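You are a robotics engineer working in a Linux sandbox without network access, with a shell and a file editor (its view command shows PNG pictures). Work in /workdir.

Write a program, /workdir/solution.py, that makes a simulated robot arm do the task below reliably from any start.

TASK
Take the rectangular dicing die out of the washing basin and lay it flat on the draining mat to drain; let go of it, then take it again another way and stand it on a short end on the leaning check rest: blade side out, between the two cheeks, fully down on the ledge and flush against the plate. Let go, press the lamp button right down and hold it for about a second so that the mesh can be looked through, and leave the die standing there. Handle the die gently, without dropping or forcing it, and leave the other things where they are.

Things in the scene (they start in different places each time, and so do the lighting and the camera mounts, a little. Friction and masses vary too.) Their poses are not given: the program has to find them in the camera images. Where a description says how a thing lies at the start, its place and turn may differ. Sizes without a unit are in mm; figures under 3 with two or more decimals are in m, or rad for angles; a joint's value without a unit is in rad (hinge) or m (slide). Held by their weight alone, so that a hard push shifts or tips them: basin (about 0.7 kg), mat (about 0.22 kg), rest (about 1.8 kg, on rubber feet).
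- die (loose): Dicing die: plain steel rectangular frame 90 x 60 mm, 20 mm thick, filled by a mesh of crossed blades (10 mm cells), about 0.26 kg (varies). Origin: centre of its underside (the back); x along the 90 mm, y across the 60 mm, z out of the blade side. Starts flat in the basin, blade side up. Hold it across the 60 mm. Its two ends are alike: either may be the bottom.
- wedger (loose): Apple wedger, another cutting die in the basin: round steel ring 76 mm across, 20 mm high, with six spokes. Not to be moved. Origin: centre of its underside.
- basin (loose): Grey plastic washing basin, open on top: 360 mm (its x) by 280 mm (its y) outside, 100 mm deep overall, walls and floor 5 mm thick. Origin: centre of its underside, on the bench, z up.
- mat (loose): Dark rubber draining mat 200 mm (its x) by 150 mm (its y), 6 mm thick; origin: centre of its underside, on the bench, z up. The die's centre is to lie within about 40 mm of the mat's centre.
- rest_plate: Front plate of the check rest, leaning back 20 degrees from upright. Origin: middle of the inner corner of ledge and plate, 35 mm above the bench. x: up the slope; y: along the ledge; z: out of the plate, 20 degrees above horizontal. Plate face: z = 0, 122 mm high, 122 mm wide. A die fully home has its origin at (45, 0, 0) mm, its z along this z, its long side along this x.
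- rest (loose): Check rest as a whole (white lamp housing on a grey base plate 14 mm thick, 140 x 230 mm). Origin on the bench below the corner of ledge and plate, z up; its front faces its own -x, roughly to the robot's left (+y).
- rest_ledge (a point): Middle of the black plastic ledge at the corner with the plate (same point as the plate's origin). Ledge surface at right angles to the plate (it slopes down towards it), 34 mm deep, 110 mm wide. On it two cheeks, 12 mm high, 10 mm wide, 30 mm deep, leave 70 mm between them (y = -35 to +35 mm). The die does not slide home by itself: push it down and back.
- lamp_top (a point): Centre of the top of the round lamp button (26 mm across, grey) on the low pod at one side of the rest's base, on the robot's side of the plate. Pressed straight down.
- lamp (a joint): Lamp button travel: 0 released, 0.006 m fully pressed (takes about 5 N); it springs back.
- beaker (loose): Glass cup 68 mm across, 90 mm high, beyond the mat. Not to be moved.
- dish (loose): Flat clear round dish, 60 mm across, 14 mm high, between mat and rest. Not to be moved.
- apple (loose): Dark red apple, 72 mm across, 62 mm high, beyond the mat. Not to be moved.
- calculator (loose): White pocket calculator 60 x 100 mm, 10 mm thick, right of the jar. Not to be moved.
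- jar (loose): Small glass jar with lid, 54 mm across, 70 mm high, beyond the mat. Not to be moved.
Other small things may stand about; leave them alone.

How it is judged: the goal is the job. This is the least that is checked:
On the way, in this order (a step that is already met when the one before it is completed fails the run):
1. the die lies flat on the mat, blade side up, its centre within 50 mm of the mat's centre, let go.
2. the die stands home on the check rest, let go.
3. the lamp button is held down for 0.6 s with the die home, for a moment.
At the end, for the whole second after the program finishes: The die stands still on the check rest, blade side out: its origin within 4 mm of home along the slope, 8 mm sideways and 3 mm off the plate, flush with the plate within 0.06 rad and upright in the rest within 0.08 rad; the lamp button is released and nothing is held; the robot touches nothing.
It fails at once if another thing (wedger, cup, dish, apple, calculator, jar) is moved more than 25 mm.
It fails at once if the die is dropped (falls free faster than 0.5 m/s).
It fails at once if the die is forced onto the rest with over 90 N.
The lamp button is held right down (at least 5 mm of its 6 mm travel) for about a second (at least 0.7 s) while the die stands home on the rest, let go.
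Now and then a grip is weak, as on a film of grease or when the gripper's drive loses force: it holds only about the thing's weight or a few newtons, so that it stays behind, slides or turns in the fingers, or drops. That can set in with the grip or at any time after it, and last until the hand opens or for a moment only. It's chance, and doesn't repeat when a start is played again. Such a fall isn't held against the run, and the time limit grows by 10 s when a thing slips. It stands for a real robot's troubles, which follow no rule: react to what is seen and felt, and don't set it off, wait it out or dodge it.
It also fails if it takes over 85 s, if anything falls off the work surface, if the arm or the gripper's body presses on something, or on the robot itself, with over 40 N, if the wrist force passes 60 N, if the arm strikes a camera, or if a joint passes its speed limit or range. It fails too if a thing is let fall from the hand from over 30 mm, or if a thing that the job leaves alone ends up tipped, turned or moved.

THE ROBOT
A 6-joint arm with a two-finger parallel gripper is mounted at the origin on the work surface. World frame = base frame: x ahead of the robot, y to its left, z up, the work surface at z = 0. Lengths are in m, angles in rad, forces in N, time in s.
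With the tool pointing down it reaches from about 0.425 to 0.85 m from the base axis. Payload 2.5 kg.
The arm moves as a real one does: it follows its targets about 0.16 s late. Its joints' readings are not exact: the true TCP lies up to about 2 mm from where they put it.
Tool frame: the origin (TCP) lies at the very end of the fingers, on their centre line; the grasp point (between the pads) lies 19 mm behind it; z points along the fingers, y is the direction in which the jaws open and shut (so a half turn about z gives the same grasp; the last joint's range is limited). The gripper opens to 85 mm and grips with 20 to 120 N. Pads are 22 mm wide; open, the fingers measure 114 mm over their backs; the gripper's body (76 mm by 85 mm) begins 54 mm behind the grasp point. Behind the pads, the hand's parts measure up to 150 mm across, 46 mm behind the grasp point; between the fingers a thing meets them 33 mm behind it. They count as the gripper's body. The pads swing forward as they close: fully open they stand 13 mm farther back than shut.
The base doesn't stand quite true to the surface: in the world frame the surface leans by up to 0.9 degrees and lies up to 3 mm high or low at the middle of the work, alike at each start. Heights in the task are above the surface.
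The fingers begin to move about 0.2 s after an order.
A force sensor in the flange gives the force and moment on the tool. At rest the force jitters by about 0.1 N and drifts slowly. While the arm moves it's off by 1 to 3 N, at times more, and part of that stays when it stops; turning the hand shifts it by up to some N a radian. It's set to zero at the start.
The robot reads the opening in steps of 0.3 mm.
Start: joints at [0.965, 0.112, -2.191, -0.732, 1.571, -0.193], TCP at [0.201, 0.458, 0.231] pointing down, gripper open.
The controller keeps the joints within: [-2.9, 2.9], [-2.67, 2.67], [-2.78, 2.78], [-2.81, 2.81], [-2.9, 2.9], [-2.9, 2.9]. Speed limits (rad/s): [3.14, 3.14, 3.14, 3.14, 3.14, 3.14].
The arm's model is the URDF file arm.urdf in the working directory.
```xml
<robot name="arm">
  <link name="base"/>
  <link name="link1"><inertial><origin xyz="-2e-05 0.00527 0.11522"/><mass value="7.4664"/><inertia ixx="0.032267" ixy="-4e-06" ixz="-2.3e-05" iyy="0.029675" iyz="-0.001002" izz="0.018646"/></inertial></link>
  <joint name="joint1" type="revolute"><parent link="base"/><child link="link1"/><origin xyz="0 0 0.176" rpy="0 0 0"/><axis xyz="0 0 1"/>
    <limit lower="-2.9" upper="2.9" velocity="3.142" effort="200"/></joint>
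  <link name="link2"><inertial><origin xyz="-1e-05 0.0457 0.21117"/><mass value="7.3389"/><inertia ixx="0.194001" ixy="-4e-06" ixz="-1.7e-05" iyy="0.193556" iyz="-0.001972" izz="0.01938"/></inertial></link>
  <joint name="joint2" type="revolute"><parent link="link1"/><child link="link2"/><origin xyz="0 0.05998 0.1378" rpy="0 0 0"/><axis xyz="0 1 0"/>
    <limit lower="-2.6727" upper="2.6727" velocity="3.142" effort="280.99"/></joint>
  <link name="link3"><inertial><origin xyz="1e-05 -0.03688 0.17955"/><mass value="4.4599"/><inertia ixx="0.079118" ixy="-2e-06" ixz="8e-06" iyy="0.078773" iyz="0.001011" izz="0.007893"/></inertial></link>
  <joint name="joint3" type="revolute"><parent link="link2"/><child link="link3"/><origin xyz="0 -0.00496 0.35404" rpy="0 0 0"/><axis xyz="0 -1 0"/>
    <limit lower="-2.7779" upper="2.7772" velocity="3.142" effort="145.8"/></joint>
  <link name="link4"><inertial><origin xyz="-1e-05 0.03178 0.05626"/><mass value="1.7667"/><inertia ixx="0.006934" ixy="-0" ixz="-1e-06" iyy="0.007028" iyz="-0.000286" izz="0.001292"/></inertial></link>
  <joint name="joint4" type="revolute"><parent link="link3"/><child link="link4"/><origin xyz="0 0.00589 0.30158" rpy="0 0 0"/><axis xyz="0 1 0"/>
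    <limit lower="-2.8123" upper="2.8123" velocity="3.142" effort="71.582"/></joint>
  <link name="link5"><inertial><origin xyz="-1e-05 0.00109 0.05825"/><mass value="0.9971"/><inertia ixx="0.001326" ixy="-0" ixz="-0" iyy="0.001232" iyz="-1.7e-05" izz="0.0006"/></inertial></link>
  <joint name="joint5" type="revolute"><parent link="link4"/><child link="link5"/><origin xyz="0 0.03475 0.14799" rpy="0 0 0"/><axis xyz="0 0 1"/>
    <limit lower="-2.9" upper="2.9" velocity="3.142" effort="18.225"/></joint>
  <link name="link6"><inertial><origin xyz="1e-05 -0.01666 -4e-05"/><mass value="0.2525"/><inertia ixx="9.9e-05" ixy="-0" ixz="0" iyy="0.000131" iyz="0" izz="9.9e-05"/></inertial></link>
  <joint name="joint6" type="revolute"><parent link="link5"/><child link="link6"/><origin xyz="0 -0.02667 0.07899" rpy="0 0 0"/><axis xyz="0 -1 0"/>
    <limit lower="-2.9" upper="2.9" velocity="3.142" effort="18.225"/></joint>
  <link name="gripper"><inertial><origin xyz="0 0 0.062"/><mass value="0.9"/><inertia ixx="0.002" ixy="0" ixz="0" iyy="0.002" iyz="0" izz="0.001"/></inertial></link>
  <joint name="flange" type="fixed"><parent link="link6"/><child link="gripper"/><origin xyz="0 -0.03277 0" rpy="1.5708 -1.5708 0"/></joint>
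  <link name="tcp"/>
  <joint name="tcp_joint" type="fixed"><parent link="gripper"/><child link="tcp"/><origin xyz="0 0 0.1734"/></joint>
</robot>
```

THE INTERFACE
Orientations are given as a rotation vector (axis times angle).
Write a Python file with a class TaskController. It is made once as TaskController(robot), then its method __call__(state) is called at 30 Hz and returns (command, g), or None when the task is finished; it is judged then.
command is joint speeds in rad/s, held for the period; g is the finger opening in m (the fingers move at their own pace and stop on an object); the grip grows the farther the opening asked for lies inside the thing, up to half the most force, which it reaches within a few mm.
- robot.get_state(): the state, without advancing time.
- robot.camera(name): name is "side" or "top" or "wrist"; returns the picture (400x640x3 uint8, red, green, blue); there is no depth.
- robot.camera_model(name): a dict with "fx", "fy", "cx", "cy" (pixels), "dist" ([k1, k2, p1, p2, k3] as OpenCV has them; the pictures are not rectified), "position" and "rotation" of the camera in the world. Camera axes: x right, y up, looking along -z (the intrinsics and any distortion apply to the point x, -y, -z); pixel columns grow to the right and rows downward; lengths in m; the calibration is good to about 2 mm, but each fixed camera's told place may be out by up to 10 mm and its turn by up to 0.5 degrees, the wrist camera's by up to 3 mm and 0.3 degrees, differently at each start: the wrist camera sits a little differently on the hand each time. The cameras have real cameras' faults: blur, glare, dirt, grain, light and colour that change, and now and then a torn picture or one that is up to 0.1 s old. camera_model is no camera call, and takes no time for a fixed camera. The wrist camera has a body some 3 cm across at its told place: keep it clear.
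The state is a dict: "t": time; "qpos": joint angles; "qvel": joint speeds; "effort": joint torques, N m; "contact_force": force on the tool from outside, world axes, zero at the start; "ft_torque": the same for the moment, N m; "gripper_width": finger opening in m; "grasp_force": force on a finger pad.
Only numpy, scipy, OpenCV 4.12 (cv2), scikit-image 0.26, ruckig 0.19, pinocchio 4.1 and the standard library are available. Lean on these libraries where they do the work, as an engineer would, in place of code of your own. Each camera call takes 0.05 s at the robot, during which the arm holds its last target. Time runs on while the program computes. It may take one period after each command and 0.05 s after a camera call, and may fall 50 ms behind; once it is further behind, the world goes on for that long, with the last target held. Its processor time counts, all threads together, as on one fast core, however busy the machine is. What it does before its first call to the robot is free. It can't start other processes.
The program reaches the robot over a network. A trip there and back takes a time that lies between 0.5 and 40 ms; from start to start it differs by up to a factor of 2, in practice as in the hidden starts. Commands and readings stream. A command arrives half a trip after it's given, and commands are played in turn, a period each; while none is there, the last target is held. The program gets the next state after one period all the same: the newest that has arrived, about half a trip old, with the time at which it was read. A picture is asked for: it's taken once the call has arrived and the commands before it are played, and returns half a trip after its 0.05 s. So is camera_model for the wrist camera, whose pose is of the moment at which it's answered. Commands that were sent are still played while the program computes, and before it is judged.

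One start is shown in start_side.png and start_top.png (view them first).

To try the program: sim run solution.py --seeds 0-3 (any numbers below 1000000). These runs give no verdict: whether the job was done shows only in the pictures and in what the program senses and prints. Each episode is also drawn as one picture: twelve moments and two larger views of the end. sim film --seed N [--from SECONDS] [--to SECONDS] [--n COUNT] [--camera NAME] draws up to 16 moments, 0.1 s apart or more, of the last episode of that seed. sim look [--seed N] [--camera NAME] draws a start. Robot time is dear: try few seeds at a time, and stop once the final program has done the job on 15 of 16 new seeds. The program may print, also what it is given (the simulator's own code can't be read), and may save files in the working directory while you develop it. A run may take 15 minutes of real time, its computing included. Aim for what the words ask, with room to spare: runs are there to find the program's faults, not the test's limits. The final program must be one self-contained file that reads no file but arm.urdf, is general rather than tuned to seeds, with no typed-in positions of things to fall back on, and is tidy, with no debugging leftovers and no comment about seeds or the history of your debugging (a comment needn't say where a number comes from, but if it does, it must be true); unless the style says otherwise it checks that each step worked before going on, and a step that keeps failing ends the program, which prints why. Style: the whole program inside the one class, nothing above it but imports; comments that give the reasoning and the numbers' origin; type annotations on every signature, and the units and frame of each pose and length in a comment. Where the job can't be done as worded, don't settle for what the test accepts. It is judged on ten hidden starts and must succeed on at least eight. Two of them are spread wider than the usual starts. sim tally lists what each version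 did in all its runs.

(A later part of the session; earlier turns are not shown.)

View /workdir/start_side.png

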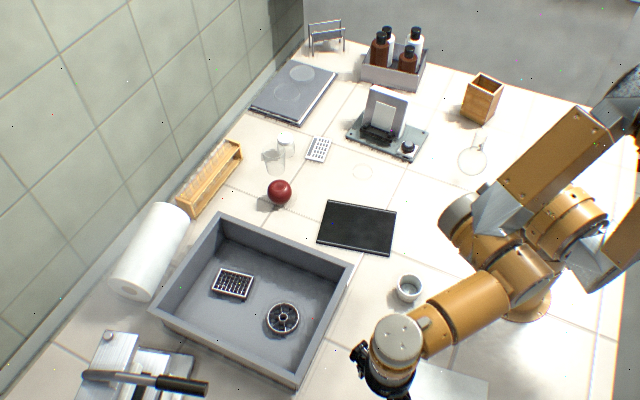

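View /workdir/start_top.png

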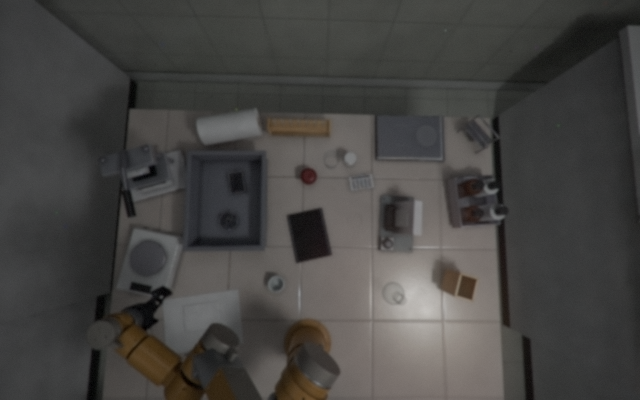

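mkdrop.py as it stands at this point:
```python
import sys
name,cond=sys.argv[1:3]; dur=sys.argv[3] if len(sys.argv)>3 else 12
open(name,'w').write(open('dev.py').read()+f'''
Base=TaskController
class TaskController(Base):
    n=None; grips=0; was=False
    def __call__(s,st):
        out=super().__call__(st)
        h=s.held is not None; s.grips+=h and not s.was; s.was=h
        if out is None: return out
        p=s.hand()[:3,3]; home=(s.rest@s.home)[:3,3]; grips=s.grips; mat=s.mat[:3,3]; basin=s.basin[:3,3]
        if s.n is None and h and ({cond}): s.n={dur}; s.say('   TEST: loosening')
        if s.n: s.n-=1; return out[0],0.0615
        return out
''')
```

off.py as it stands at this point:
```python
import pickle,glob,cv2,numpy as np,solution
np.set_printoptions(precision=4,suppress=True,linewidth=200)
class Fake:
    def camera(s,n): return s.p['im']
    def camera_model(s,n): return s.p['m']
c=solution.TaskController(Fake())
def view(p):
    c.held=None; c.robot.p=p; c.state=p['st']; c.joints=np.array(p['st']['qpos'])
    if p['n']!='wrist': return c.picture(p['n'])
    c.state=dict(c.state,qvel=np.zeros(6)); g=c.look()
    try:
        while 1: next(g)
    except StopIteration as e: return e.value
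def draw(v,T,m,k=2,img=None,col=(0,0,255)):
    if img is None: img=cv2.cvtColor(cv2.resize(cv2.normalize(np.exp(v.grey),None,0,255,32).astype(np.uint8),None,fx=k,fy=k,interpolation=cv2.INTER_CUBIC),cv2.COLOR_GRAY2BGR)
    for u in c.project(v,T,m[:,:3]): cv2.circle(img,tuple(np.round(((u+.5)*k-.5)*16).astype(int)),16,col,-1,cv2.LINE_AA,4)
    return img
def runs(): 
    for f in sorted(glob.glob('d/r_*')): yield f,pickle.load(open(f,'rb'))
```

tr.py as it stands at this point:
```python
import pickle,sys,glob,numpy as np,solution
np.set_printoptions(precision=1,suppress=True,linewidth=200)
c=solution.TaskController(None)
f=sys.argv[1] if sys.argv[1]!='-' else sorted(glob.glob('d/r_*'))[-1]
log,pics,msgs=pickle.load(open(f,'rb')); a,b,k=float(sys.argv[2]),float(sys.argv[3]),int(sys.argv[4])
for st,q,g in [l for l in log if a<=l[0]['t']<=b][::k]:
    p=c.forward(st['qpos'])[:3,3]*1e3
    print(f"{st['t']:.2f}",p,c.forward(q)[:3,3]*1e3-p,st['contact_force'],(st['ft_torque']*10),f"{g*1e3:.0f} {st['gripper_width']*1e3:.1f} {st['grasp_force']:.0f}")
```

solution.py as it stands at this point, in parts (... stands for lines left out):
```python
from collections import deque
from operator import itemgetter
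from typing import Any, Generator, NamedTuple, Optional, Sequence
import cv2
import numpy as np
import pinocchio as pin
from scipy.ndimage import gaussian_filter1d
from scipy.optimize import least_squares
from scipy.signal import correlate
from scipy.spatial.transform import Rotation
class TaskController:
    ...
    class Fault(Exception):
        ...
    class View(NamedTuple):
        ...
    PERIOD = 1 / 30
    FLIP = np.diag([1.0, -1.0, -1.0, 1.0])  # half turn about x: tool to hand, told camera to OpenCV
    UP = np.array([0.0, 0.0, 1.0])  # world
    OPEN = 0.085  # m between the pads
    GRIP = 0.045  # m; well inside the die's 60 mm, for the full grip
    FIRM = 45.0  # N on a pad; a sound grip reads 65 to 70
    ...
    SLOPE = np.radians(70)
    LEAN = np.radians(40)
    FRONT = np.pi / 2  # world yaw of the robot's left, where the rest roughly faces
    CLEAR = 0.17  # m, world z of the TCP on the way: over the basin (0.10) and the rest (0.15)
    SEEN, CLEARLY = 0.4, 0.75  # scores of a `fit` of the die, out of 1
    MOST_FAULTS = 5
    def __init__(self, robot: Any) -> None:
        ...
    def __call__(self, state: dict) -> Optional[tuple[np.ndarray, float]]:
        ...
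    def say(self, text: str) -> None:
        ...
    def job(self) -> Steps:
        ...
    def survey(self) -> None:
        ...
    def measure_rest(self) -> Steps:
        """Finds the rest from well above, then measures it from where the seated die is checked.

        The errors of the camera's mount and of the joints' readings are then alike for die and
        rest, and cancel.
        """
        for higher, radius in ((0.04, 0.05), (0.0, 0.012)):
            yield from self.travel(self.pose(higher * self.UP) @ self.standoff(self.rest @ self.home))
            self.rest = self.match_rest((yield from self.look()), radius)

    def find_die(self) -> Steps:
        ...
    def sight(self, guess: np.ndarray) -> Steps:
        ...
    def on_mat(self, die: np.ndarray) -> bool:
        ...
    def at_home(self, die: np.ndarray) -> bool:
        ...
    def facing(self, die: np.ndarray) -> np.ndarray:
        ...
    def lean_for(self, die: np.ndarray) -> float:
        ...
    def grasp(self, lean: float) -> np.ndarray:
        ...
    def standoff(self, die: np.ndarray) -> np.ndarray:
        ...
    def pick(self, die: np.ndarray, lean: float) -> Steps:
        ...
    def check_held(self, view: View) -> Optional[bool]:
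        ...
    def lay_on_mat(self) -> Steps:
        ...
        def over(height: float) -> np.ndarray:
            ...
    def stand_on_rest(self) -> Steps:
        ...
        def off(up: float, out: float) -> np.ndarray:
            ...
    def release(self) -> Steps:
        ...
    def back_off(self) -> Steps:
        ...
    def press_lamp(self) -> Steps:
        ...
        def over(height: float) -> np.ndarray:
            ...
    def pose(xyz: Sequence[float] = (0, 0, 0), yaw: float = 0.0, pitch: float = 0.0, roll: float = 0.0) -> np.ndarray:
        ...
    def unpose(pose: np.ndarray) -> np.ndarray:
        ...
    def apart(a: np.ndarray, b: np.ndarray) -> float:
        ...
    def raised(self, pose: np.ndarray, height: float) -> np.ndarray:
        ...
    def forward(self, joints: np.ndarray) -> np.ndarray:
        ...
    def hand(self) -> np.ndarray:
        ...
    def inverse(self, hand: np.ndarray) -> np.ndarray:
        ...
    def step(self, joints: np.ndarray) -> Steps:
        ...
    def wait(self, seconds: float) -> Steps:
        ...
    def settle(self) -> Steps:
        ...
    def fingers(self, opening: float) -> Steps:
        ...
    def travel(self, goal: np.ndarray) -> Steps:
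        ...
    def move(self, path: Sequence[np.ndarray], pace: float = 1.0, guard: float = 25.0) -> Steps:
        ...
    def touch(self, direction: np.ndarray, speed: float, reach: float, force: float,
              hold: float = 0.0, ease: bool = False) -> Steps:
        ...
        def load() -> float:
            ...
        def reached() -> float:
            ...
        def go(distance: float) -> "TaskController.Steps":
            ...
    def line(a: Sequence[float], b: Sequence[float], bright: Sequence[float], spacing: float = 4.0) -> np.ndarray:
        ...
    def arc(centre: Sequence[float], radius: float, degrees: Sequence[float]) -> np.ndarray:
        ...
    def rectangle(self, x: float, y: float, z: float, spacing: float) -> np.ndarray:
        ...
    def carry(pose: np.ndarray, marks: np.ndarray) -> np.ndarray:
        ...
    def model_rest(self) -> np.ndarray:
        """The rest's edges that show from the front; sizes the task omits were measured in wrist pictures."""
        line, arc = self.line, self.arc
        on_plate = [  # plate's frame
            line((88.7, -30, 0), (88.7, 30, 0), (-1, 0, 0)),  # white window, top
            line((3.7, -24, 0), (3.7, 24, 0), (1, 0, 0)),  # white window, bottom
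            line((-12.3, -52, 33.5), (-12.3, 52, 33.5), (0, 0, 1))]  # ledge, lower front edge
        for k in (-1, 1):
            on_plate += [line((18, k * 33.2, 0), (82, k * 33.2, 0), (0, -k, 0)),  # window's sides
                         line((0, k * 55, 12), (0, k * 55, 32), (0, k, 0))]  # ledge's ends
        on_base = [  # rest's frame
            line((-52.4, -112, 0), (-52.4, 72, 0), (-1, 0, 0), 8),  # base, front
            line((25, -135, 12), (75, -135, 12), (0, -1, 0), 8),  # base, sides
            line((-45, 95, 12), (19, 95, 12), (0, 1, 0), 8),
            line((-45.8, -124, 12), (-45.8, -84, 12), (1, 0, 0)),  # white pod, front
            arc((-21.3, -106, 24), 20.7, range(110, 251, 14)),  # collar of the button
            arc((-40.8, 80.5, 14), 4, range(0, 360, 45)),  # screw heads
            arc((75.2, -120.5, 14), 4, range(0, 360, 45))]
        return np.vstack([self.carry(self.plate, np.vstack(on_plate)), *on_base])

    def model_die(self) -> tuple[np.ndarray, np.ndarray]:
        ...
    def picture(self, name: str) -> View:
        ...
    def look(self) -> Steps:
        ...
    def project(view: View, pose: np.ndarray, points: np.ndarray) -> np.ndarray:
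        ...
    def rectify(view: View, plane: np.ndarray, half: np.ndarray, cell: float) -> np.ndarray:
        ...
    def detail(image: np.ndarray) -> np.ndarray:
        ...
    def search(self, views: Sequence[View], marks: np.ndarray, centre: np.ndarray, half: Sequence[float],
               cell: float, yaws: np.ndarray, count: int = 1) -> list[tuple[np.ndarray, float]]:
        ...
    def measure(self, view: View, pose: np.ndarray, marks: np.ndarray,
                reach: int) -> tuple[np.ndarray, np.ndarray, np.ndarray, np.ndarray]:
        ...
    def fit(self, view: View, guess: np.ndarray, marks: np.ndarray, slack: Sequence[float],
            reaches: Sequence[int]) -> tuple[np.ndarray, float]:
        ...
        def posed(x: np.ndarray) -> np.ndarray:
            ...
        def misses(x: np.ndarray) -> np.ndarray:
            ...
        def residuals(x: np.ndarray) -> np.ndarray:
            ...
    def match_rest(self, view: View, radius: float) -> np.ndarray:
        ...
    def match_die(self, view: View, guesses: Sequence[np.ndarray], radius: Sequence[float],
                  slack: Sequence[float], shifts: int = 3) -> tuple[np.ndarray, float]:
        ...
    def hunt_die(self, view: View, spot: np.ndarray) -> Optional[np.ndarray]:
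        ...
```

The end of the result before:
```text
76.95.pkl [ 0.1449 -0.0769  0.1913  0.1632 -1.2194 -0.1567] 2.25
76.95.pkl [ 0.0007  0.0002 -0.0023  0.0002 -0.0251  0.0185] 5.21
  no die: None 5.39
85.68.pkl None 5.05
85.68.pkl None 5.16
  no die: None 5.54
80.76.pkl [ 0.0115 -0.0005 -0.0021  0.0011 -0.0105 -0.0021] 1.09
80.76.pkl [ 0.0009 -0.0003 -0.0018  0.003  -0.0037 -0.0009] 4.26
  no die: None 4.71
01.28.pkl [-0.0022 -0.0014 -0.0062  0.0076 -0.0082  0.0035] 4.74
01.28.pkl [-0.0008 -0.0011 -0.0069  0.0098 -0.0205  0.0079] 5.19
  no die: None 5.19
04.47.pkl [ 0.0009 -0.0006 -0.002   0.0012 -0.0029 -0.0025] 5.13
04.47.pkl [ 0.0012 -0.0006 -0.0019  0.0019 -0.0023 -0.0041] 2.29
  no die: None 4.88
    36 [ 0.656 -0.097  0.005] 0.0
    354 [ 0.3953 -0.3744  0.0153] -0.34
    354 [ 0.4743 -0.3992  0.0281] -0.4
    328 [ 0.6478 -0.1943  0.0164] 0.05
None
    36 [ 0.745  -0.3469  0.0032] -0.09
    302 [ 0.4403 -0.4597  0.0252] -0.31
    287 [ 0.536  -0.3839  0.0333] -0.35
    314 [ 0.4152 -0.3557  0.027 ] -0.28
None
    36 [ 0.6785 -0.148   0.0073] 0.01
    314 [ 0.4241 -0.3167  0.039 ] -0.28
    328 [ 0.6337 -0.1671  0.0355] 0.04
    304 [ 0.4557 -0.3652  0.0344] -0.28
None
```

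```bash
cd /workdir; python3 mkdrop.py dropE.py "grips==1 and p[2]>0.11 and p[1]<basin[1]+0.015" 20; sim run dev.py --seeds 12,20-24 | grep -v "n=26\|n=36"; sim run dropE.py --seeds 13
```

```text
seed 12: ran (44.48 s, 1.09 s of it while the program computed)
  peaks (forces smoothed over 0.04 s; joint_speed as a share of its limit): {'wrist_N': 18.11, 'joint_speed': 0.57}
  printed:
    [ 3.3 s]    rest [ 0.5967 -0.3209  0.0021 -1.5647 -0.0104 -0.0056] 0.58
    [ 4.3 s]    rest [ 0.5964 -0.3202  0.0019 -1.5638 -0.0123 -0.0069] 0.57
    [ 8.9 s]    die [0.6191 0.3147 0.0031 2.5108 0.0029 0.0053] 1.00 n=9
    [17.6 s]    touch 0.00018658270387422737 [ 0.0004 -0.0004  0.008   1.6648  0.0011 -0.0014]
    [20.4 s]    die [ 0.5253 -0.0691  0.0054  1.5727  0.0088 -0.0003] 1.00 n=9
    [20.4 s] the die lies on the mat
    [29.6 s]    touch 0.00011578104330430602 [-0.0014 -0.0001  0.0058 -0.0003  0.0152  0.0005]
    [31.5 s]    touch 0.00016018220135232634 [-0.0024 -0.0001  0.0028  0.0001  0.0148 -0.0002]
    [34.1 s]    die [ 0.5974 -0.3362  0.0774  1.5943  1.2276  0.0142] 0.79 n=9
    [34.1 s]    die [ 0.5974 -0.3362  0.0774  1.5943  1.2276  0.0142] 0.79 n=1
    [34.1 s] die from home: -1.4 mm up, -0.4 aside, -2.1 out, turned -0.001, tilted -0.006
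    [40.1 s]    touch 0.005382495670786053 
    [40.1 s] lamp held down, 5.4 mm of travel felt
    [43.0 s]    die [ 0.5973 -0.3394  0.0868  1.6017  1.2283  0.0236] 0.79 n=9
    [43.0 s]    die [ 0.5972 -0.3357  0.0777  1.5995  1.2274  0.0211] 0.75 n=1
    [43.0 s] die from home: -1.2 mm up, -0.2 aside, -1.5 out, turned 0.001, tilted -0.007
    [43.0 s] done
    d/r_1799220533.86.pkl
seed 20: ran (44.63 s, 1.16 s of it while the program computed)
  peaks (forces smoothed over 0.04 s; joint_speed as a share of its limit): {'wrist_N': 19.88, 'joint_speed': 0.7}
  printed:
    [ 3.6 s]    rest [ 0.4477 -0.4208  0.0109 -1.6671  0.0042  0.0074] 0.23
    [ 4.7 s]    rest [ 0.4456 -0.4249  0.0029 -1.687  -0.0074 -0.0048] 0.55
    [ 9.1 s]    die [ 0.4806  0.2357  0.0036  0.6051  0.0049 -0.0073] 1.00 n=9
    [17.6 s]    touch 0.0002762754332153172 [ 0.0004 -0.0003  0.008   1.5664 -0.0104 -0.0018]
    [20.4 s]    die [ 0.4432 -0.0508  0.0044  1.571   0.017  -0.0026] 1.00 n=9
    [20.4 s] the die lies on the mat
    [29.7 s]    touch 7.82256794125578e-05 [-0.0016 -0.0001  0.006  -0.0002  0.0143  0.0002]
    [31.8 s]    touch 0.00015137805966007958 [-0.0026 -0.0002  0.0023  0.0001  0.0143 -0.0008]
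    [34.4 s]    die [ 0.4449 -0.4413  0.0787  1.4779  1.2327  0.0155] 0.98 n=9
    [34.4 s]    die [ 0.4449 -0.4413  0.0787  1.4779  1.2327  0.0155] 0.98 n=1
    [34.4 s] die from home: -1.0 mm up, -0.8 aside, -2.0 out, turned 0.003, tilted 0.004
    [40.4 s]    touch 0.005681592949933312 
    [40.4 s] lamp held down, 5.7 mm of travel felt
    [43.2 s]    die [ 0.4448 -0.441   0.0785  1.4792  1.2316  0.019 ] 0.99 n=9
    [43.2 s]    die [ 0.4448 -0.441   0.0785  1.4792  1.2316  0.019 ] 0.99 n=1
    [43.2 s] die from home: -1.3 mm up, -0.6 aside, -1.9 out, turned 0.004, tilted 0.003
    [43.2 s] done
    d/r_1799220539.73.pkl
seed 21: ran (43.68 s, 1.2 s of it while the program computed)
  peaks (forces smoothed over 0.04 s; joint_speed as a share of its limit): {'wrist_N': 19.86, 'joint_speed': 0.59}
  printed:
    [ 3.3 s]    rest [ 0.5118 -0.3312  0.0022 -1.6987 -0.0047 -0.0081] 0.81
    [ 4.4 s]    rest [ 0.5115 -0.3304  0.002  -1.6998 -0.0051 -0.009 ] 0.86
    [ 9.1 s]    die [ 0.4157  0.3156  0.0025  2.5936  0.0058 -0.0007] 1.00 n=9
    [17.9 s]    touch 0.00019447870583991222 [ 0.0003 -0.0003  0.0082  1.6993  0.0008 -0.0015]
    [20.7 s]    die [ 0.4827 -0.0622  0.0049  1.5689  0.0128 -0.0014] 1.00 n=9
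    [20.7 s] the die lies on the mat
    [28.8 s]    touch 7.268430119024131e-05 [-0.0064 -0.0002  0.006  -0.0002  0.0148  0.0001]
    [30.8 s]    touch 0.0002450593174832252 [-0.0074  0.      0.0023  0.0001  0.0149 -0.0001]
    [33.4 s]    die [ 0.5105 -0.3474  0.0772  1.4398  1.2262 -0.0096] 0.98 n=9
    [33.4 s]    die [ 0.5105 -0.3474  0.0772  1.4398  1.2262 -0.0096] 0.98 n=1
    [33.4 s] die from home: -1.3 mm up, -0.4 aside, -2.6 out, turned -0.009, tilted -0.001
    [39.4 s]    touch 0.006081339952140968 
    [39.4 s] lamp held down, 6.1 mm of travel felt
    [42.2 s]    die [ 0.5104 -0.347   0.0774  1.4405  1.2255 -0.0096] 0.92 n=9
    [42.2 s]    die [ 0.5104 -0.347   0.0774  1.4405  1.2255 -0.0096] 0.92 n=1
    [42.2 s] die from home: -1.3 mm up, -0.3 aside, -2.2 out, turned -0.009, tilted -0.001
    [42.2 s] done
    d/r_1799220542.82.pkl
seed 22: ran (45.16 s, 1.12 s of it while the program computed)
  peaks (forces smoothed over 0.04 s; joint_speed as a share of its limit): {'wrist_N': 21.04, 'joint_speed': 0.72}
  printed:
    [ 3.5 s]    rest [ 0.4744 -0.3728  0.0006 -1.733  -0.0075 -0.0139] 0.60
    [ 4.6 s]    rest [ 0.4743 -0.3721  0.0004 -1.7348 -0.0044 -0.0153] 0.61
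    [ 9.4 s]    die [ 0.4283  0.2503  0.0015  0.5136  0.0005 -0.0051] 0.99 n=9
    [18.0 s]    touch 0.0003548941977286335 [ 0.0002 -0.0002  0.0081  1.5294  0.0011 -0.0019]
    [20.8 s]    die [ 0.4729 -0.0339  0.0024  1.5708  0.013  -0.0011] 1.00 n=9
    [20.8 s] the die lies on the mat
    [29.7 s]    touch 5.71139232541382e-05 [-0.0026 -0.0001  0.0057 -0.0006  0.0157  0.0008]
    [32.3 s]    touch 0.00011033387116832563 [-0.0033 -0.0002  0.0007 -0.0001  0.0142 -0.0008]
    [34.9 s]    die [ 0.4729 -0.3884  0.0773  1.4221  1.2283  0.0046] 0.90 n=9
    [34.9 s]    die [ 0.4729 -0.3884  0.0773  1.4221  1.2283  0.0046] 0.90 n=1
    [34.9 s] die from home: 0.0 mm up, -0.1 aside, -1.3 out, turned -0.009, tilted 0.002
    [40.7 s]    touch 0.005889542151224669 
    [40.7 s] lamp held down, 5.9 mm of travel felt
    [43.7 s]    die [ 0.4729 -0.3882  0.077   1.4193  1.2254 -0.0015] 0.93 n=9
    [43.7 s]    die [ 0.4729 -0.3882  0.077   1.4193  1.2254 -0.0015] 0.93 n=1
    [43.7 s] die from home: -0.3 mm up, -0.0 aside, -1.2 out, turned -0.010, tilted -0.001
    [43.7 s] done
    d/r_1799220546.39.pkl
seed 23: ran (43.92 s, 1.05 s of it while the program computed)
  peaks (forces smoothed over 0.04 s; joint_speed as a share of its limit): {'wrist_N': 17.07, 'joint_speed': 0.59}
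  printed:
    [ 3.4 s]    rest [ 0.583  -0.3795  0.0034 -1.9514 -0.004  -0.0033] 0.80
    [ 4.5 s]    rest [ 0.583  -0.3792  0.0028 -1.9519 -0.0033 -0.0034] 0.87
    [ 8.9 s]    die [0.6107 0.2505 0.0039 2.5916 0.0095 0.0086] 1.00 n=9
    [17.2 s]    touch 0.00023440247034731132 [-0.0004 -0.      0.008   1.5658 -0.0005  0.0002]
    [20.0 s]    die [ 0.4507 -0.0363  0.0052  1.5666  0.0189 -0.0005] 1.00 n=9
    [20.0 s] the die lies on the mat
    [29.4 s]    touch 7.984169561258206e-06 [-0.0015 -0.0001  0.006  -0.0005  0.0148  0.0004]
    [31.0 s]    touch 0.00015457373441143517 [-0.0028 -0.0002  0.0036 -0.0005  0.0145 -0.0005]
    [33.6 s]    die [ 0.5775 -0.3945  0.0793  1.1799  1.2323 -0.0092] 0.96 n=9
    [33.6 s]    die [ 0.5775 -0.3945  0.0793  1.1799  1.2323 -0.0092] 0.96 n=1
    [33.6 s] die from home: -0.4 mm up, -0.3 aside, -1.4 out, turned -0.006, tilted 0.007
    [39.7 s]    touch 0.006275312716281373 
    [39.7 s] lamp held down, 6.3 mm of travel felt
    [42.5 s]    die [ 0.5775 -0.3944  0.0792  1.1818  1.2319 -0.0093] 0.96 n=9
    [42.5 s]    die [ 0.5775 -0.3944  0.0792  1.1818  1.2319 -0.0093] 0.96 n=1
    [42.5 s] die from home: -0.6 mm up, -0.2 aside, -1.2 out, turned -0.006, tilted 0.007
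    [42.5 s] done
    d/r_1799220676.83.pkl
seed 24: ran (44.72 s, 1.12 s of it while the program computed)
  peaks (forces smoothed over 0.04 s; joint_speed as a share of its limit): {'wrist_N': 20.49, 'joint_speed': 0.58}
  printed:
    [ 3.3 s]    rest [ 0.4444 -0.339  -0.0001 -1.577  -0.0009 -0.0092] 0.94
    [ 4.4 s]    rest [ 0.4441 -0.3382 -0.0004 -1.5781  0.0006 -0.0109] 0.85
    [ 8.8 s]    die [ 0.5698  0.2622  0.0009  2.4822 -0.005   0.0044] 0.97 n=9
    [17.3 s]    touch 0.00022997334099225664 [-0.0001 -0.0003  0.008   1.6375  0.0006 -0.001 ]
    [20.1 s]    die [ 0.4808 -0.0624  0.0045  1.5705  0.0116  0.0016] 1.00 n=9
    [20.1 s] the die lies on the mat
    [29.4 s]    touch 6.940834922907792e-05 [-0.0018 -0.0002  0.006  -0.0002  0.0152  0.0004]
    [32.1 s]    touch 0.00042673796637792295 [-0.0026 -0.0001  0.0004  0.0001  0.0142 -0.0007]
    [34.7 s]    die [ 0.4448 -0.3547  0.077   1.5849  1.2266  0.0179] 0.99 n=9
    [34.7 s]    die [ 0.4448 -0.3547  0.077   1.5849  1.2266  0.0179] 0.99 n=1
    [34.7 s] die from home: 0.4 mm up, 0.0 aside, -0.9 out, turned -0.003, tilted 0.005
    [40.3 s]    touch 0.006102769028877353 
    [40.3 s] lamp held down, 6.1 mm of travel felt
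    [43.3 s]    die [ 0.4447 -0.3544  0.0767  1.5866  1.2278  0.0203] 1.00 n=9
    [43.3 s]    die [ 0.4447 -0.3544  0.0767  1.5866  1.2278  0.0203] 1.00 n=1
    [43.3 s] die from home: 0.1 mm up, 0.1 aside, -0.7 out, turned -0.003, tilted 0.007
    [43.3 s] done
    d/r_1799220686.72.pkl
seed 12 drawn, picture: /workdir/pics/film_38_12.png
seed 20 drawn, picture: /workdir/pics/film_38_20.png
seed 21 drawn, picture: /workdir/pics/film_38_21.png
seed 22 drawn, picture: /workdir/pics/film_38_22.png
seed 23 drawn, picture: /workdir/pics/film_38_23.png
seed 24 drawn, picture: /workdir/pics/film_38_24.png
6 run
seed 13: ran (50.01 s, 1.19 s of it while the program computed)
  peaks (forces smoothed over 0.04 s; joint_speed as a share of its limit): {'wrist_N': 20.35, 'joint_speed': 0.6}
  printed:
    [ 3.5 s]    rest [ 0.4989 -0.3869  0.0023 -1.8163 -0.0015 -0.0011] 0.88
    [ 4.5 s]    rest [ 0.4985 -0.386   0.002  -1.8161  0.0008 -0.0024] 0.80
    [ 7.3 s]    die [ 0.6192  0.2845  0.0038  2.3547  0.0259 -0.0016] 0.93 n=36
    [ 9.0 s]    die [ 0.6178  0.2862  0.0029  2.359  -0.0067  0.0037] 1.00 n=9
    [11.9 s]    die [0.619  0.2883 0.0034 2.3579 0.0002 0.0056] 0.99 n=26
    [11.9 s] the die slipped on being lifted; trying again
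    [14.1 s]    die [ 0.6192  0.2882  0.003   2.3575 -0.0024  0.005 ] 0.99 n=9
    [17.0 s]    die [ 0.6207  0.29    0.014   2.3574 -0.0006  0.0095] 0.87 n=26
    [19.8 s]    die [ 0.4907 -0.0849  0.1268  1.5709  0.0004 -0.004 ] 0.94 n=26
    [22.8 s]    touch 0.0003021867203492623 [-0.0003 -0.0002  0.0078  1.6962  0.0005 -0.0006]
    [25.6 s]    die [ 0.4843 -0.0948  0.005   1.5677  0.0079 -0.0025] 1.00 n=9
    [25.6 s] the die lies on the mat
    [28.5 s]    die [ 0.4866 -0.0939  0.0171  1.5627  0.0276 -0.0019] 0.87 n=26
    [31.3 s]    die [ 0.496  -0.3986  0.1063  1.3363  1.2162  0.0099] 0.66 n=26
    [34.8 s]    touch 8.752722401338554e-05 [-0.0017 -0.0002  0.0058 -0.0006  0.0151  0.0005]
    [37.1 s]    touch 0.00015010490378117823 [-0.0026 -0.0001  0.0013 -0.0001  0.0143 -0.0006]
    [39.7 s]    die [ 0.4955 -0.4022  0.0792  1.3284  1.2248 -0.0011] 0.99 n=9
    [39.7 s]    die [ 0.4955 -0.4022  0.0792  1.3284  1.2248 -0.0011] 0.99 n=1
    [39.7 s] die from home: 0.3 mm up, -0.8 aside, -1.0 out, turned -0.001, tilted 0.004
    [45.6 s]    touch 0.005459162201062712 
    [45.6 s] lamp held down, 5.5 mm of travel felt
    [48.6 s]    die [ 0.4953 -0.402   0.0789  1.3329  1.2278  0.0071] 0.97 n=9
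    [48.6 s]    die [ 0.4953 -0.402   0.0789  1.3329  1.2278  0.0071] 0.97 n=1
    [48.6 s] die from home: -0.0 mm up, -0.6 aside, -1.0 out, turned 0.000, tilted 0.007
    [48.6 s] done
    d/r_1799220873.19.pkl
seed 13 drawn, picture: /workdir/pics/film_39_13.png
1 run
```

```bash
cd /workdir; python3 - <<'E'
from off import *
log,pics,msgs=pickle.load(open('d/r_1799220542.82.pkl','rb'))
for m in msgs[8:14]: print(m)
ps=[p for p in pics if p['held'] is not None][-2:]
for p in ps: print(c.unpose(p['held']))
ims=[p['im'][...,::-1] for p in ps]
log,pics,msgs=pickle.load(open('d/r_1799220539.73.pkl','rb'))
for p,T in zip(pics[2:4],(pics[3]['rest'],pics[4]['rest'])):
    ims.append(draw(view(p),T,c.rest_marks,1))
cv2.imwrite('a.png',cv2.resize(np.vstack([np.hstack(ims[:2]),np.hstack(ims[2:])]),None,fx=1.5,fy=1.5))
E
python3 tr.py d/r_1799220542.82.pkl 23.4 29 4
```

View /workdir/a.png

```text
(20.7, 'the die lies on the mat')
(23.575, '   die [ 0.4835 -0.0613  0.0172  1.5662  0.0199  0.0031] 0.85 n=26')
(26.425, '   die [ 0.5112 -0.3443  0.1039  1.4722  1.1308  0.0286] 0.43 n=26')
(28.8083, '   touch 7.268430119024131e-05 [-0.0064 -0.0002  0.006  -0.0002  0.0148  0.0001]')
(30.775, '   touch 0.0002450593174832252 [-0.0074  0.      0.0023  0.0001  0.0149 -0.0001]')
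(33.3833, '   die [ 0.5105 -0.3474  0.0772  1.4398  1.2262 -0.0096] 0.98 n=9')
[-0.0097  0.0004 -0.0013  0.0019  0.697   0.0017]
[-0.0089 -0.0007 -0.0009 -0.0025  0.7054  0.0025]
23.43 [482.7 -55.   23.4] [-0.   0.2  0.3] [ 0.2  2.5 -0.5] [-8.6  0.6 -0.5] 45 58.5 65
23.74 [482.8 -55.   23.6] [-0.   0.   4.9] [-0.2  2.7  0.2] [-8.6  0.6 -0.5] 45 58.5 65
23.88 [482.4 -54.8  24.7] [ 0.4 -0.2 23.9] [-0.1  3.2 -1.1] [-9.1  0.6 -0.7] 45 58.5 65
24.01 [481.9 -54.5  35.8] [ 0.8 -0.5 35.4] [-0.3  3.  -0.9] [-9.2  0.8 -0.7] 45 58.5 65
24.14 [482.2 -54.6  57.1] [ 0.8 -2.  23.1] [ 0.8  3.  -1.1] [-8.2  0.4 -0.1] 45 58.5 65
24.27 [483.4 -55.3  74.9] [  0.6 -10.2   6.7] [0.6 3.3 0.9] [-7.5  0.5 -0.6] 45 58.5 65
24.41 [483.  -59.3  79.8] [  3.5 -25.7   5. ] [ 0.1  3.1 -1.7] [-7.8  0.6 -0.4] 45 58.5 65
24.54 [484.6 -72.   82.1] [  5.6 -43.1   7.6] [-0.6  3.1 -0.8] [-7.4  0.6 -0.7] 45 58.5 65
24.68 [487.1 -95.1  85.4] [  7.7 -57.7  10.3] [ 0.1  3.5 -0.2] [-6.2  0.7 -0.2] 45 58.5 65
24.81 [ 491.6 -128.3   91.4] [  8.3 -66.   11. ] [ 0.3  2.3 -1.6] [-4.5  0.3 -0.4] 45 58.5 65
24.94 [ 495.9 -166.6   97. ] [  9.  -67.8  11.8] [-1.   1.9 -0.5] [-2.2  0.5 -0.4] 45 58.5 65
25.07 [ 501.2 -207.2  103.3] [  7.8 -61.3  10.9] [ 1.2  0.2 -0.4] [-0.1  0.2 -0.1] 45 58.5 65
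25.21 [ 506.2 -244.8  109.1] [  5.9 -48.3   9.1] [ 1.8 -0.5 -3. ] [ 2.2 -0.2  0.2] 45 58.5 65
25.34 [ 510.  -275.1  113.6] [  3.8 -31.7   6.8] [-0.6  0.2 -3.2] [ 4.1 -0.7  0. ] 45 58.5 65
25.48 [ 512.4 -295.5  116.5] [  1.9 -16.1   4.1] [ 0.3 -1.6 -2.1] [ 5.4 -0.9  0.1] 45 58.5 65
25.61 [ 513.5 -306.1  118.1] [ -0.6 -15.5  -5.3] [-0.1 -1.1 -2.2] [ 6.2 -0.8  0.1] 45 58.5 65
25.74 [ 514.9 -313.2  117.7] [ -3.6 -20.1 -14.4] [ 0.4 -0.2 -1.7] [ 7.1 -1.2  0.4] 45 58.5 65
25.88 [ 512.6 -325.7  108.7] [-1.5 -9.3 -6.8] [-0.1 -1.2 -2.3] [ 6.3 -0.8  0.2] 45 58.5 65
26.01 [ 510.4 -333.4  102.2] [ 0.6 -1.6 -0.3] [-0.4 -1.4 -2.6] [ 6.5 -0.7  0.2] 45 58.5 65
26.14 [ 511.1 -334.8  102.4] [-0.1 -0.2 -0.5] [-0.4 -0.8 -2.2] [ 6.6 -1.   0.4] 45 58.5 65
26.27 [ 511.4 -334.9  102.6] [-0.3 -0.1 -0.7] [-0.3 -0.8 -2.4] [ 6.7 -1.   0.2] 45 58.5 65
26.61 [ 511.2 -335.   102.3] [-0.2 -1.2 -1.1] [-0.2 -1.1 -2.5] [ 6.7 -1.   0.4] 45 58.5 65
26.74 [ 511.3 -335.5  102. ] [-0.7 -3.3 -3.5] [ 0.2 -0.7 -2.6] [ 6.7 -0.9  0.2] 45 58.5 65
26.88 [ 510.7 -337.5   99.8] [ 0.   0.7 -7.3] [ 0.3 -0.4 -2.7] [ 6.4 -0.8  0.3] 45 58.5 65
27.01 [ 510.6 -338.4   96.5] [  0.4   4.1 -11.4] [-0.6 -0.6 -2.1] [ 6.3 -1.1  0.2] 45 58.5 65
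27.14 [ 510.1 -336.5   88.6] [ 0.9  2.4 -3.9] [-0.6 -1.5 -1.9] [ 6.9 -0.8  0.3] 45 58.5 65
27.27 [ 510.3 -334.5   84.2] [0.7 0.4 0.4] [-0.1 -1.3 -2.7] [ 7.1 -0.8  0.3] 45 58.5 65
27.41 [ 510.9 -334.6   84.9] [ 0.1  0.5 -0.2] [-0.  -2.2 -1.8] [ 5.8 -0.7  0.5] 45 59.7 15
27.54 [ 511.  -334.5   84.8] [-0.   0.4 -0.4] [-0.2 -1.5 -3. ] [ 7.3 -1.5  0.4] 45 58.2 71
27.68 [ 511.  -334.4   84.6] [ 0.   0.5 -0.7] [-0.9 -1.8 -2.9] [ 7.  -1.2  0.3] 45 58.2 71
27.81 [ 510.9 -334.1   84.1] [ 0.1  0.4 -0.6] [-0.4 -0.9 -2.8] [ 6.8 -1.1  0.1] 45 58.2 71
27.94 [ 510.9 -334.    83.7] [ 0.2  0.5 -0.7] [-1.  -1.8 -2.6] [ 6.2 -1.1  0.2] 45 58.2 71
28.07 [ 511.  -334.1   83.5] [ 0.1  0.8 -1.1] [-1.  -1.8 -0.8] [ 4.5 -0.6 -0.1] 45 58.2 72
28.21 [ 511.1 -334.2   83.5] [ 0.   1.1 -1.5] [-0.8 -2.   0.6] [ 2.3  0.6 -0.4] 45 58.2 72
28.34 [ 511.2 -334.3   83.4] [-0.1  0.6  0.2] [-1.  -1.9  3.5] [-0.3  1.7 -0.6] 45 58.2 72
28.48 [ 511.2 -334.3   83.4] [-0.1  0.5  0.4] [-1.3 -2.4  3.7] [-1.   1.8 -0.7] 45 58.2 72
28.61 [ 511.2 -334.2   83.4] [-0.2  0.2  0.8] [-0.7 -3.8  2.4] [-1.9  1.  -0.2] 45 58.2 72
28.74 [ 511.2 -334.    83.5] [-0.2 -0.2  1.3] [-0.3 -4.1  0.9] [-1.6 -0.4  0.3] 45 58.2 72
28.88 [ 511.2 -333.5   83.7] [-0.2 -0.6  1.2] [ 0.1 -3.7 -0.4] [ 0.5 -1.2  0.5] 45 58.2 72
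```

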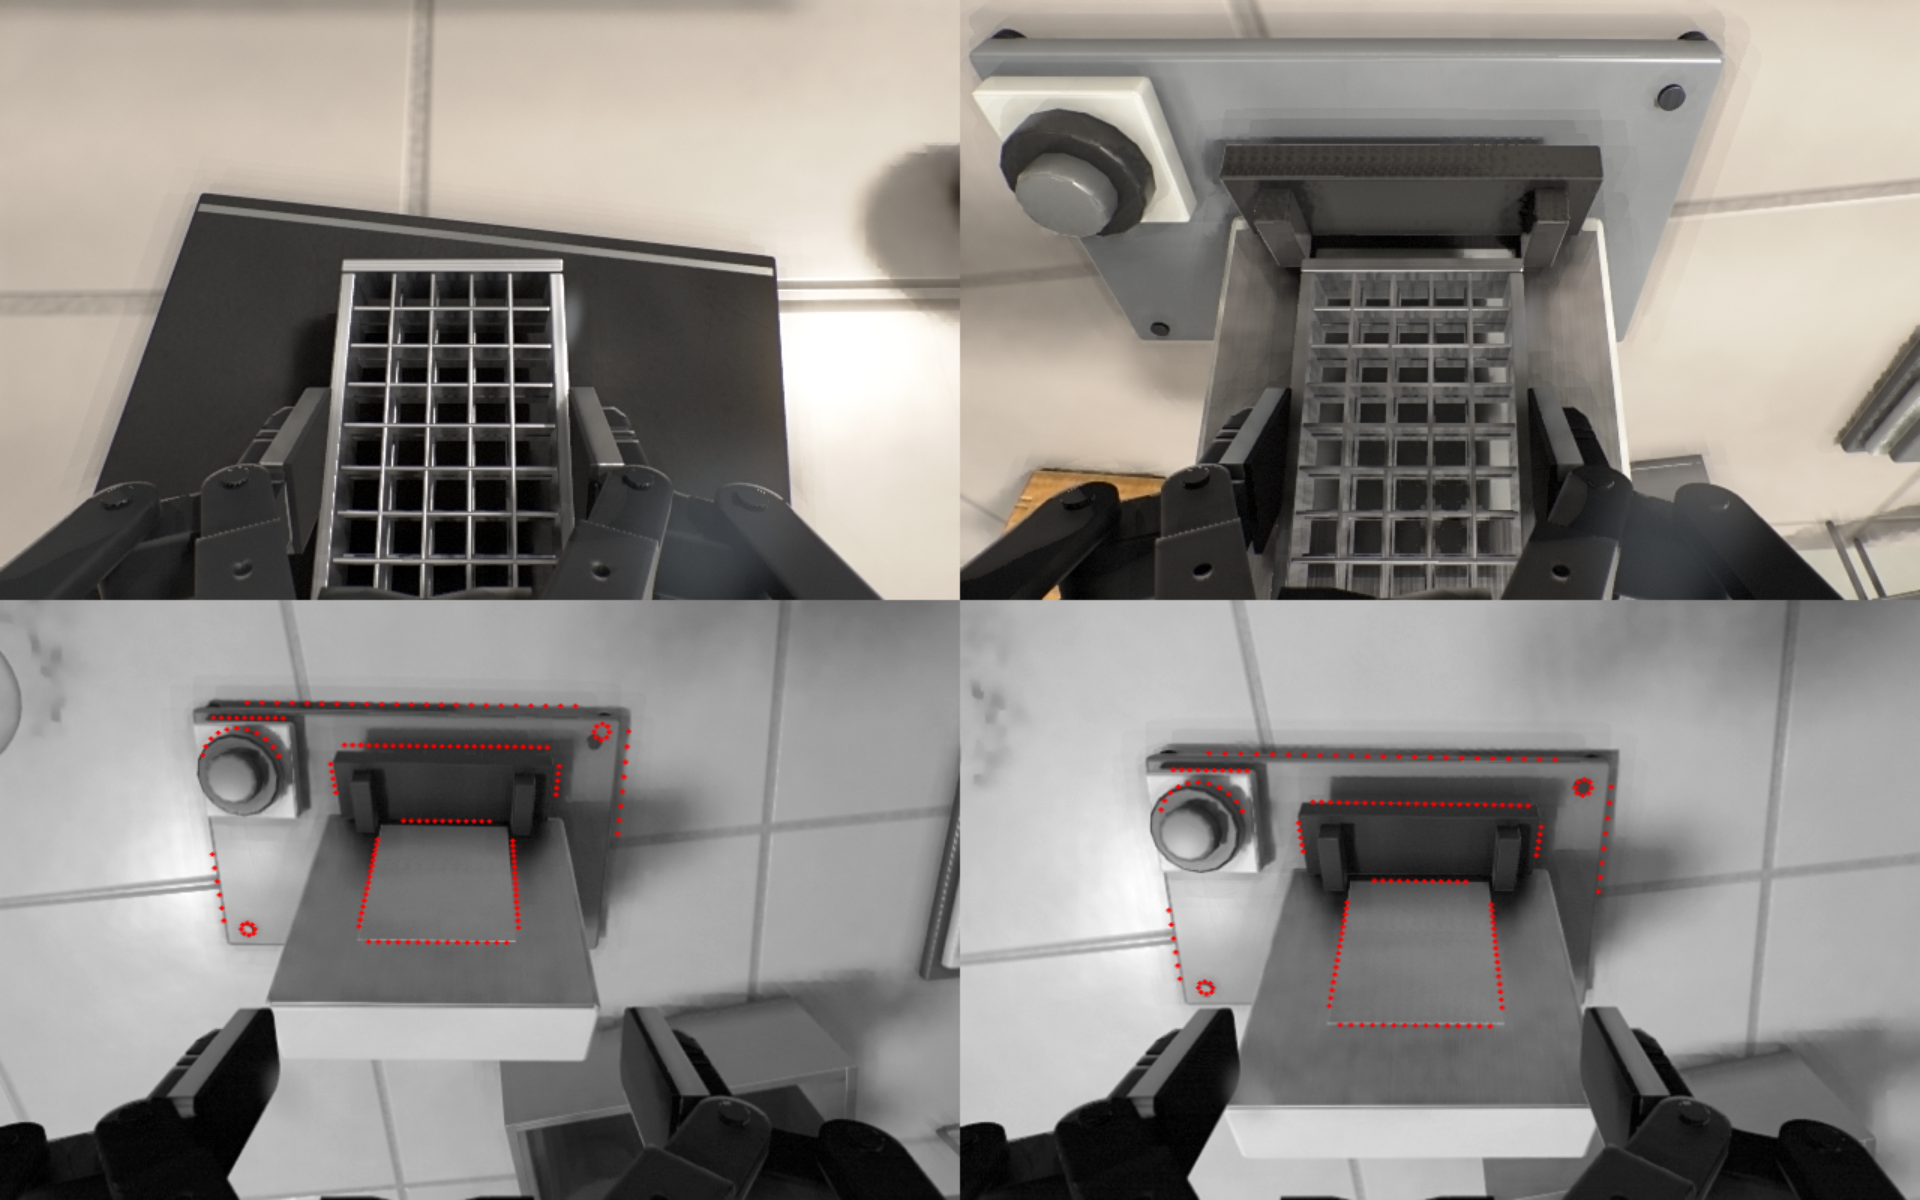

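```bash
cd /workdir; cat > t13.py <<'E'
from off import *
V=[]
for f,(log,pics,msgs) in list(runs())[-10:]:
    for i,p in enumerate(pics):
        if 'measure_rest' in p['where'] and 'measure_rest' in pics[i-1]['where']: V.append((view(p),pics[i+1]['rest']))
pickle.dump([(tuple(v),T) for v,T in V],open('d/restviews.pkl','wb'))
L=c.line; P=lambda m:c.carry(c.plate,m)
C=dict(top=P(L((122,-52,0),(122,52,0),(1,0,0))),podR=L((-42,-81.5,12),(0,-81.5,12),(0,-1,0)),podRtop=L((-42,-81.5,24),(0,-81.5,24),(0,-1,0)),podB=np.vstack([L((3.5,-92,24),(3.5,-83,24),(-1,0,0)),L((3.5,-129,24),(3.5,-121,24),(-1,0,0))]),
 rear=L((86,-130,12),(86,-110,12),(1,0,0)),cheek=P(np.vstack([L((12,k*36,0),(12,k*44,0),(1,0,0)) for k in (-1,1)])),collarR=c.arc((-21.3,-106,24),20.7,range(50,111,14)),collarB=c.arc((-21.3,-106,36),20.7,range(-50,31,14)),
 front=L((-52.4,-112,0),(-52.4,72,0),(-1,0,0),8),right=L((-45,95,12),(19,95,12),(0,1,0),8),left=L((25,-135,12),(75,-135,12),(0,-1,0),8),ledge=P(L((-12.3,-52,33.5),(-12.3,52,33.5),(0,0,1))),podF=L((-45.8,-124,12),(-45.8,-84,12),(1,0,0)),wtop=P(L((88.7,-30,0),(88.7,30,0),(-1,0,0))))
for k,m in C.items():
    r=[];ws=[]
    for v,T in V:
        px,n,w,vis=c.measure(v,T,m,5); u=c.project(v,T,m[:,:3]); g=((c.project(v,T,m[:,:3]+.001*m[:,6:])-u)*n).sum(1)
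        r.append(np.median(((px-u)*n).sum(1)/g)); ws.append(w.mean())
    print(f'{k:8}',np.round(r,1),np.round(ws,1))
E
python3 t13.py
```

```text
top      [ 0.8  0.8 -0.5  0.7  0.8 -0.5 -0.8  0.7  0.9  0.9  0.9 -0.8] [1. 1. 1. 1. 1. 1. 1. 1. 1. 1. 1. 1.]
podR     [ 0.1  0.1  3.  -0.2 -0.1  3.   2.6 -0.7 -0.7 -0.1  2.6  3. ] [1. 1. 1. 1. 1. 1. 1. 1. 1. 1. 1. 1.]
podRtop  [-1.2 -1.1 -0.9 -1.4 -2.5 -0.9 -0.8 -1.8 -1.9 -1.2 -1.3 -1. ] [1. 1. 1. 1. 1. 1. 1. 1. 1. 1. 1. 1.]
podB     [0.3 0.4 0.8 0.4 0.6 0.8 0.5 0.4 0.  0.6 0.3 0.3] [1. 1. 1. 1. 1. 1. 1. 1. 1. 1. 1. 1.]
rear     [ 1.2  0.8 -1.1  1.5  0.7 -1.2  1.4 -3.9 -4.8  0.9 -5.4 -3.9] [0. 0. 0. 0. 0. 0. 0. 0. 0. 0. 0. 0.]
cheek    [ 2.6  2.4 -2.7 -0.4  2.1 -2.7  2.1  2.4 -1.9 -1.5 -1.7 -1.8] [1.  1.  1.  0.7 0.6 1.  1.  1.  0.8 1.  1.  0.9]
collarR  [-0.7 -0.6 -0.5 -0.4 -1.8 -0.6 -0.4  0.  -0.  -0.5 -0.4 -0.6] [1. 1. 1. 1. 1. 1. 1. 1. 1. 1. 1. 1.]
collarB  [-0.9 -0.8 -1.3 -0.8 -0.8 -1.3  0.1 -1.2 -1.  -1.2 -0.9 -0.7] [1. 1. 1. 1. 1. 1. 1. 1. 1. 1. 1. 1.]
front    [ 0.1  0.  -0.4  1.7  1.5 -0.3  4.   0.2 -3.6  0.2  0.1  0.7] [0.9 1.  1.  1.  1.  1.  1.  1.  0.8 1.  1.  0.8]
right    [ 1.1  0.3  0.1  3.3  3.2  0.1  2.5  0.5  2.  -0.   0.   0.1] [0.9 1.  1.  0.9 0.9 1.  0.9 0.7 0.5 1.  1.  1. ]
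left     [-0.1 -0.2  0.1  1.4  0.7  0.1 -0.2  0.4  0.2 -0.2 -0.5 -0.1] [0.8 0.8 0.8 0.8 0.7 0.8 1.  0.8 0.8 0.8 0.8 0.8]
ledge    [-0.1  0.1 -0.   4.3  4.3  0.1 -0.5 -0.1 -0.   3.8 -0.2 -0.2] [1.  1.  0.9 1.  0.8 1.  1.  1.  1.  1.  1.  1. ]
podF     [-0.1 -0.3 -1.3  0.6  0.3 -1.4 -0.3 -0.1 -0.   0.2 -0.5 -0.3] [1. 1. 1. 1. 1. 1. 1. 1. 1. 1. 1. 1.]
wtop     [ 0.2  0.1 -0.2  0.1  0.  -0.2  0.1  0.1  0.   0.1  0.1  0.1] [1. 1. 1. 1. 1. 1. 1. 1. 1. 1. 1. 1.]
```

```bash
cd /workdir; python3 - <<'E'
s=open('solution.py').read()
def rep(a,b):
    global s
    assert s.count(a)==1,(s.count(a),a)
    s=s.replace(a,b)
rep("""            line((88.7, -30, 0)""","""            line((122, -52, 0), (122, 52, 0), (1, 0, 0)),  # top edge, against the white housing
            line((88.7, -30, 0)""")
rep("""            line((-52.4, -112, 0), (-52.4, 72, 0), (-1, 0, 0), 8),  # base, front
""","""            line((-52.4, -112, 0), (-52.4, 72, 0), (-1, 0, 0), 16),  # base, front; sparse, as it is often in shadow
""")
rep("""  # white pod, front
            arc((-21.3, -106, 24), 20.7, range(110, 251, 14)),  # collar of the button
""","""  # white pod: front, side, back
            line((-42, -80.3, 24), (0, -80.3, 24), (0, -1, 0)),
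            line((3.1, -92, 24), (3.1, -83, 24), (-1, 0, 0)),
            line((3.1, -129, 24), (3.1, -121, 24), (-1, 0, 0)),
            arc((-21.3, -106, 24), 20.5, range(54, 251, 14)),  # collar of the button: foot, far rim
            arc((-21.3, -106, 36), 19.8, range(-50, 31, 14)),
""")
rep("The rest's edges that show from the front;","The rest's edges that show from above its front;")
rep("""        rest, and cancel.
        \"\"\"
        for higher, radius in ((0.04, 0.05), (0.0, 0.012)):
            yield from self.travel(self.pose(higher * self.UP) @ self.standoff(self.rest @ self.home))
            self.rest = self.match_rest((yield from self.look()), radius)
""","""        rest, and cancel. Two looks running must agree.
        \"\"\"
        for higher, radius in ((0.04, 0.05), (0.0, 0.012), (0.01, 0.02), (0.0, 0.012)):
            yield from self.travel(self.pose(higher * self.UP) @ self.standoff(self.rest @ self.home))
            before, self.rest = self.rest, self.match_rest((yield from self.look()), radius)
            change = self.unpose(np.linalg.solve(before, self.rest))
            if not higher and np.linalg.norm(change[:3]) < 0.003 and abs(change[3]) < 0.015:
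                return
        raise self.Fault("the looks at the rest disagree")
""")
open('solution.py','w').write(s)
E
cat > t14.py <<'E'
from off import *
rng=np.random.default_rng(0)
fit=c.fit; sc=[]
def f2(*a): o=fit(*a); sc.append(o[1]); return o
c.fit=f2
for f,(log,pics,msgs) in list(runs())[-10:]:
    i=2; T=pics[4]['rest']
    for p,r in ((pics[2],.05),(pics[3],.012)):
        v=view(p); o=[]
        for k in range(3):
            c.rest=c.pose((*(T[:2,3]+rng.uniform(-.6,.6,2)*r),0),c.unpose(T)[3]+rng.uniform(-2,2)*r); sc.clear()
            e=c.unpose(np.linalg.solve(T,c.match_rest(v,r))); o.append(((e[:4]*1e3).round(1).tolist(),round(max(sc),2)))
        print(f[-9:],o)
c.fit=fit
for p in sorted(glob.glob('d/start*')):
    o=pickle.load(open(p,'rb')); V=[view(dict(n=n,im=o[n][1],m=o[n][0],st=o['st'])) for n in ('top','side')]
    t=np.radians(np.arange(-45,46,5)); [(T,s)]=c.search(V,c.rest_marks[::2],np.array([.55,0]),(.25,.6),.004,t-np.pi/2); print(c.unpose(T)[[0,1,3]].round(3),round(float(s),2),end='; ')
E
python3 t14.py
```

```text
80.76.pkl [([0.5, 0.8, 1.6, -0.8], 0.78), ([0.5, 0.8, 1.6, -0.8], 0.78), ([0.5, 0.8, 1.6, -0.8], 0.78)]
80.76.pkl [([-0.2, 0.1, 0.6, -0.8], 0.73), ([-0.2, 0.1, 0.6, -0.8], 0.73), ([0.0, 0.0, 0.2, -1.2], 0.73)]
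01.28.pkl [([0.8, 0.1, -0.2, -1.5], 0.67), ([0.8, 0.1, -0.2, -1.5], 0.67), ([0.8, 0.1, -0.2, -1.5], 0.67)]
01.28.pkl [([-0.1, -0.2, -0.4, -1.9], 0.62), ([-0.1, -0.2, -0.4, -1.8], 0.62), ([-0.1, -0.2, -0.4, -1.8], 0.62)]
04.47.pkl [([0.7, 0.2, 0.8, -1.2], 0.56), ([0.8, 0.2, 0.8, -1.3], 0.57), ([0.8, 0.2, 0.8, -1.3], 0.57)]
04.47.pkl [([0.0, 0.0, 0.5, -0.7], 0.54), ([0.0, 0.1, 0.5, -0.5], 0.54), ([0.0, -0.1, 0.6, -2.5], 0.54)]
33.86.pkl [([0.7, 0.1, -0.1, -1.1], 0.66), ([0.7, 0.1, -0.1, -1.1], 0.66), ([0.7, 0.1, -0.1, -1.1], 0.66)]
33.86.pkl [([-0.1, -0.2, -0.4, -1.5], 0.61), ([-0.1, -0.2, -0.4, -1.5], 0.61), ([-0.1, -0.2, -0.4, -1.4], 0.61)]
39.73.pkl [([0.8, 0.1, 0.9, 0.2], 0.44), ([0.8, 0.1, 0.9, 0.2], 0.42), ([0.8, 0.1, 0.9, 0.2], 0.43)]
39.73.pkl [([0.2, 0.0, 0.2, -0.3], 0.55), ([0.2, -0.0, 0.0, -0.3], 0.57), ([0.2, 0.0, 0.2, -0.3], 0.55)]
42.82.pkl [([0.6, 0.7, 0.3, 1.8], 0.82), ([0.6, 0.7, 0.3, 1.8], 0.82), ([0.6, 0.7, 0.3, 1.8], 0.82)]
42.82.pkl [([-0.2, 0.3, 0.4, 0.6], 0.78), ([-0.2, 0.3, 0.4, 0.6], 0.78), ([-0.2, 0.3, 0.4, 0.6], 0.78)]
46.39.pkl [([0.2, 0.7, 1.0, 4.4], 0.62), ([0.2, 0.7, 1.0, 4.4], 0.62), ([0.2, 0.7, 1.0, 4.4], 0.62)]
46.39.pkl [([-0.3, 0.5, 0.8, 3.1], 0.62), ([-0.3, 0.5, 0.8, 3.1], 0.62), ([-0.3, 0.5, 0.8, 3.1], 0.61)]
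76.83.pkl [([0.1, 0.2, 0.9, -0.1], 0.78), ([0.1, 0.2, 0.9, -0.1], 0.78), ([0.1, 0.2, 0.9, -0.1], 0.78)]
76.83.pkl [([0.5, -0.1, -0.6, -1.7], 0.81), ([0.5, -0.1, -0.6, -1.7], 0.8), ([0.5, -0.1, -0.6, -1.7], 0.8)]
86.72.pkl [([0.5, 0.4, 0.7, 0.7], 0.84), ([0.5, 0.4, 0.7, 0.7], 0.84), ([0.5, 0.4, 0.7, 0.7], 0.84)]
86.72.pkl [([-0.3, 0.1, 0.5, -0.2], 0.75), ([-0.3, 0.1, 0.5, -0.2], 0.75), ([-0.3, 0.1, 0.5, -0.2], 0.75)]
73.19.pkl [([1.5, 0.4, -0.4, -0.8], 0.78), ([1.5, 0.4, -0.4, -0.8], 0.77), ([1.5, 0.4, -0.4, -0.8], 0.78)]
73.19.pkl [([0.5, -0.2, -0.5, -0.9], 0.81), ([0.5, -0.2, -0.5, -0.8], 0.81), ([0.5, -0.2, -0.5, -0.8], 0.81)]
[ 0.494 -0.416 -2.007] 0.64; [ 0.482 -0.416 -1.484] 0.71; [ 0.494 -0.296 -1.658] 0.67; [ 0.542 -0.332 -1.571] 0.63; [ 0.482 -0.336 -2.007] 0.67; [ 0.478 -0.34  -1.745] 0.64; [ 0.43  -0.32  -1.571] 0.65; [ 0.474 -0.404 -1.833] 0.65; [ 0.482 -0.368 -1.833] 0.66; [ 0.486 -0.344 -1.396] 0.54; [ 0.586 -0.336 -1.833] 0.69; [ 0.498 -0.32  -1.396] 0.6; [ 0.506 -0.376 -1.833] 0.66; [ 0.594 -0.308 -1.571] 0.63;
```

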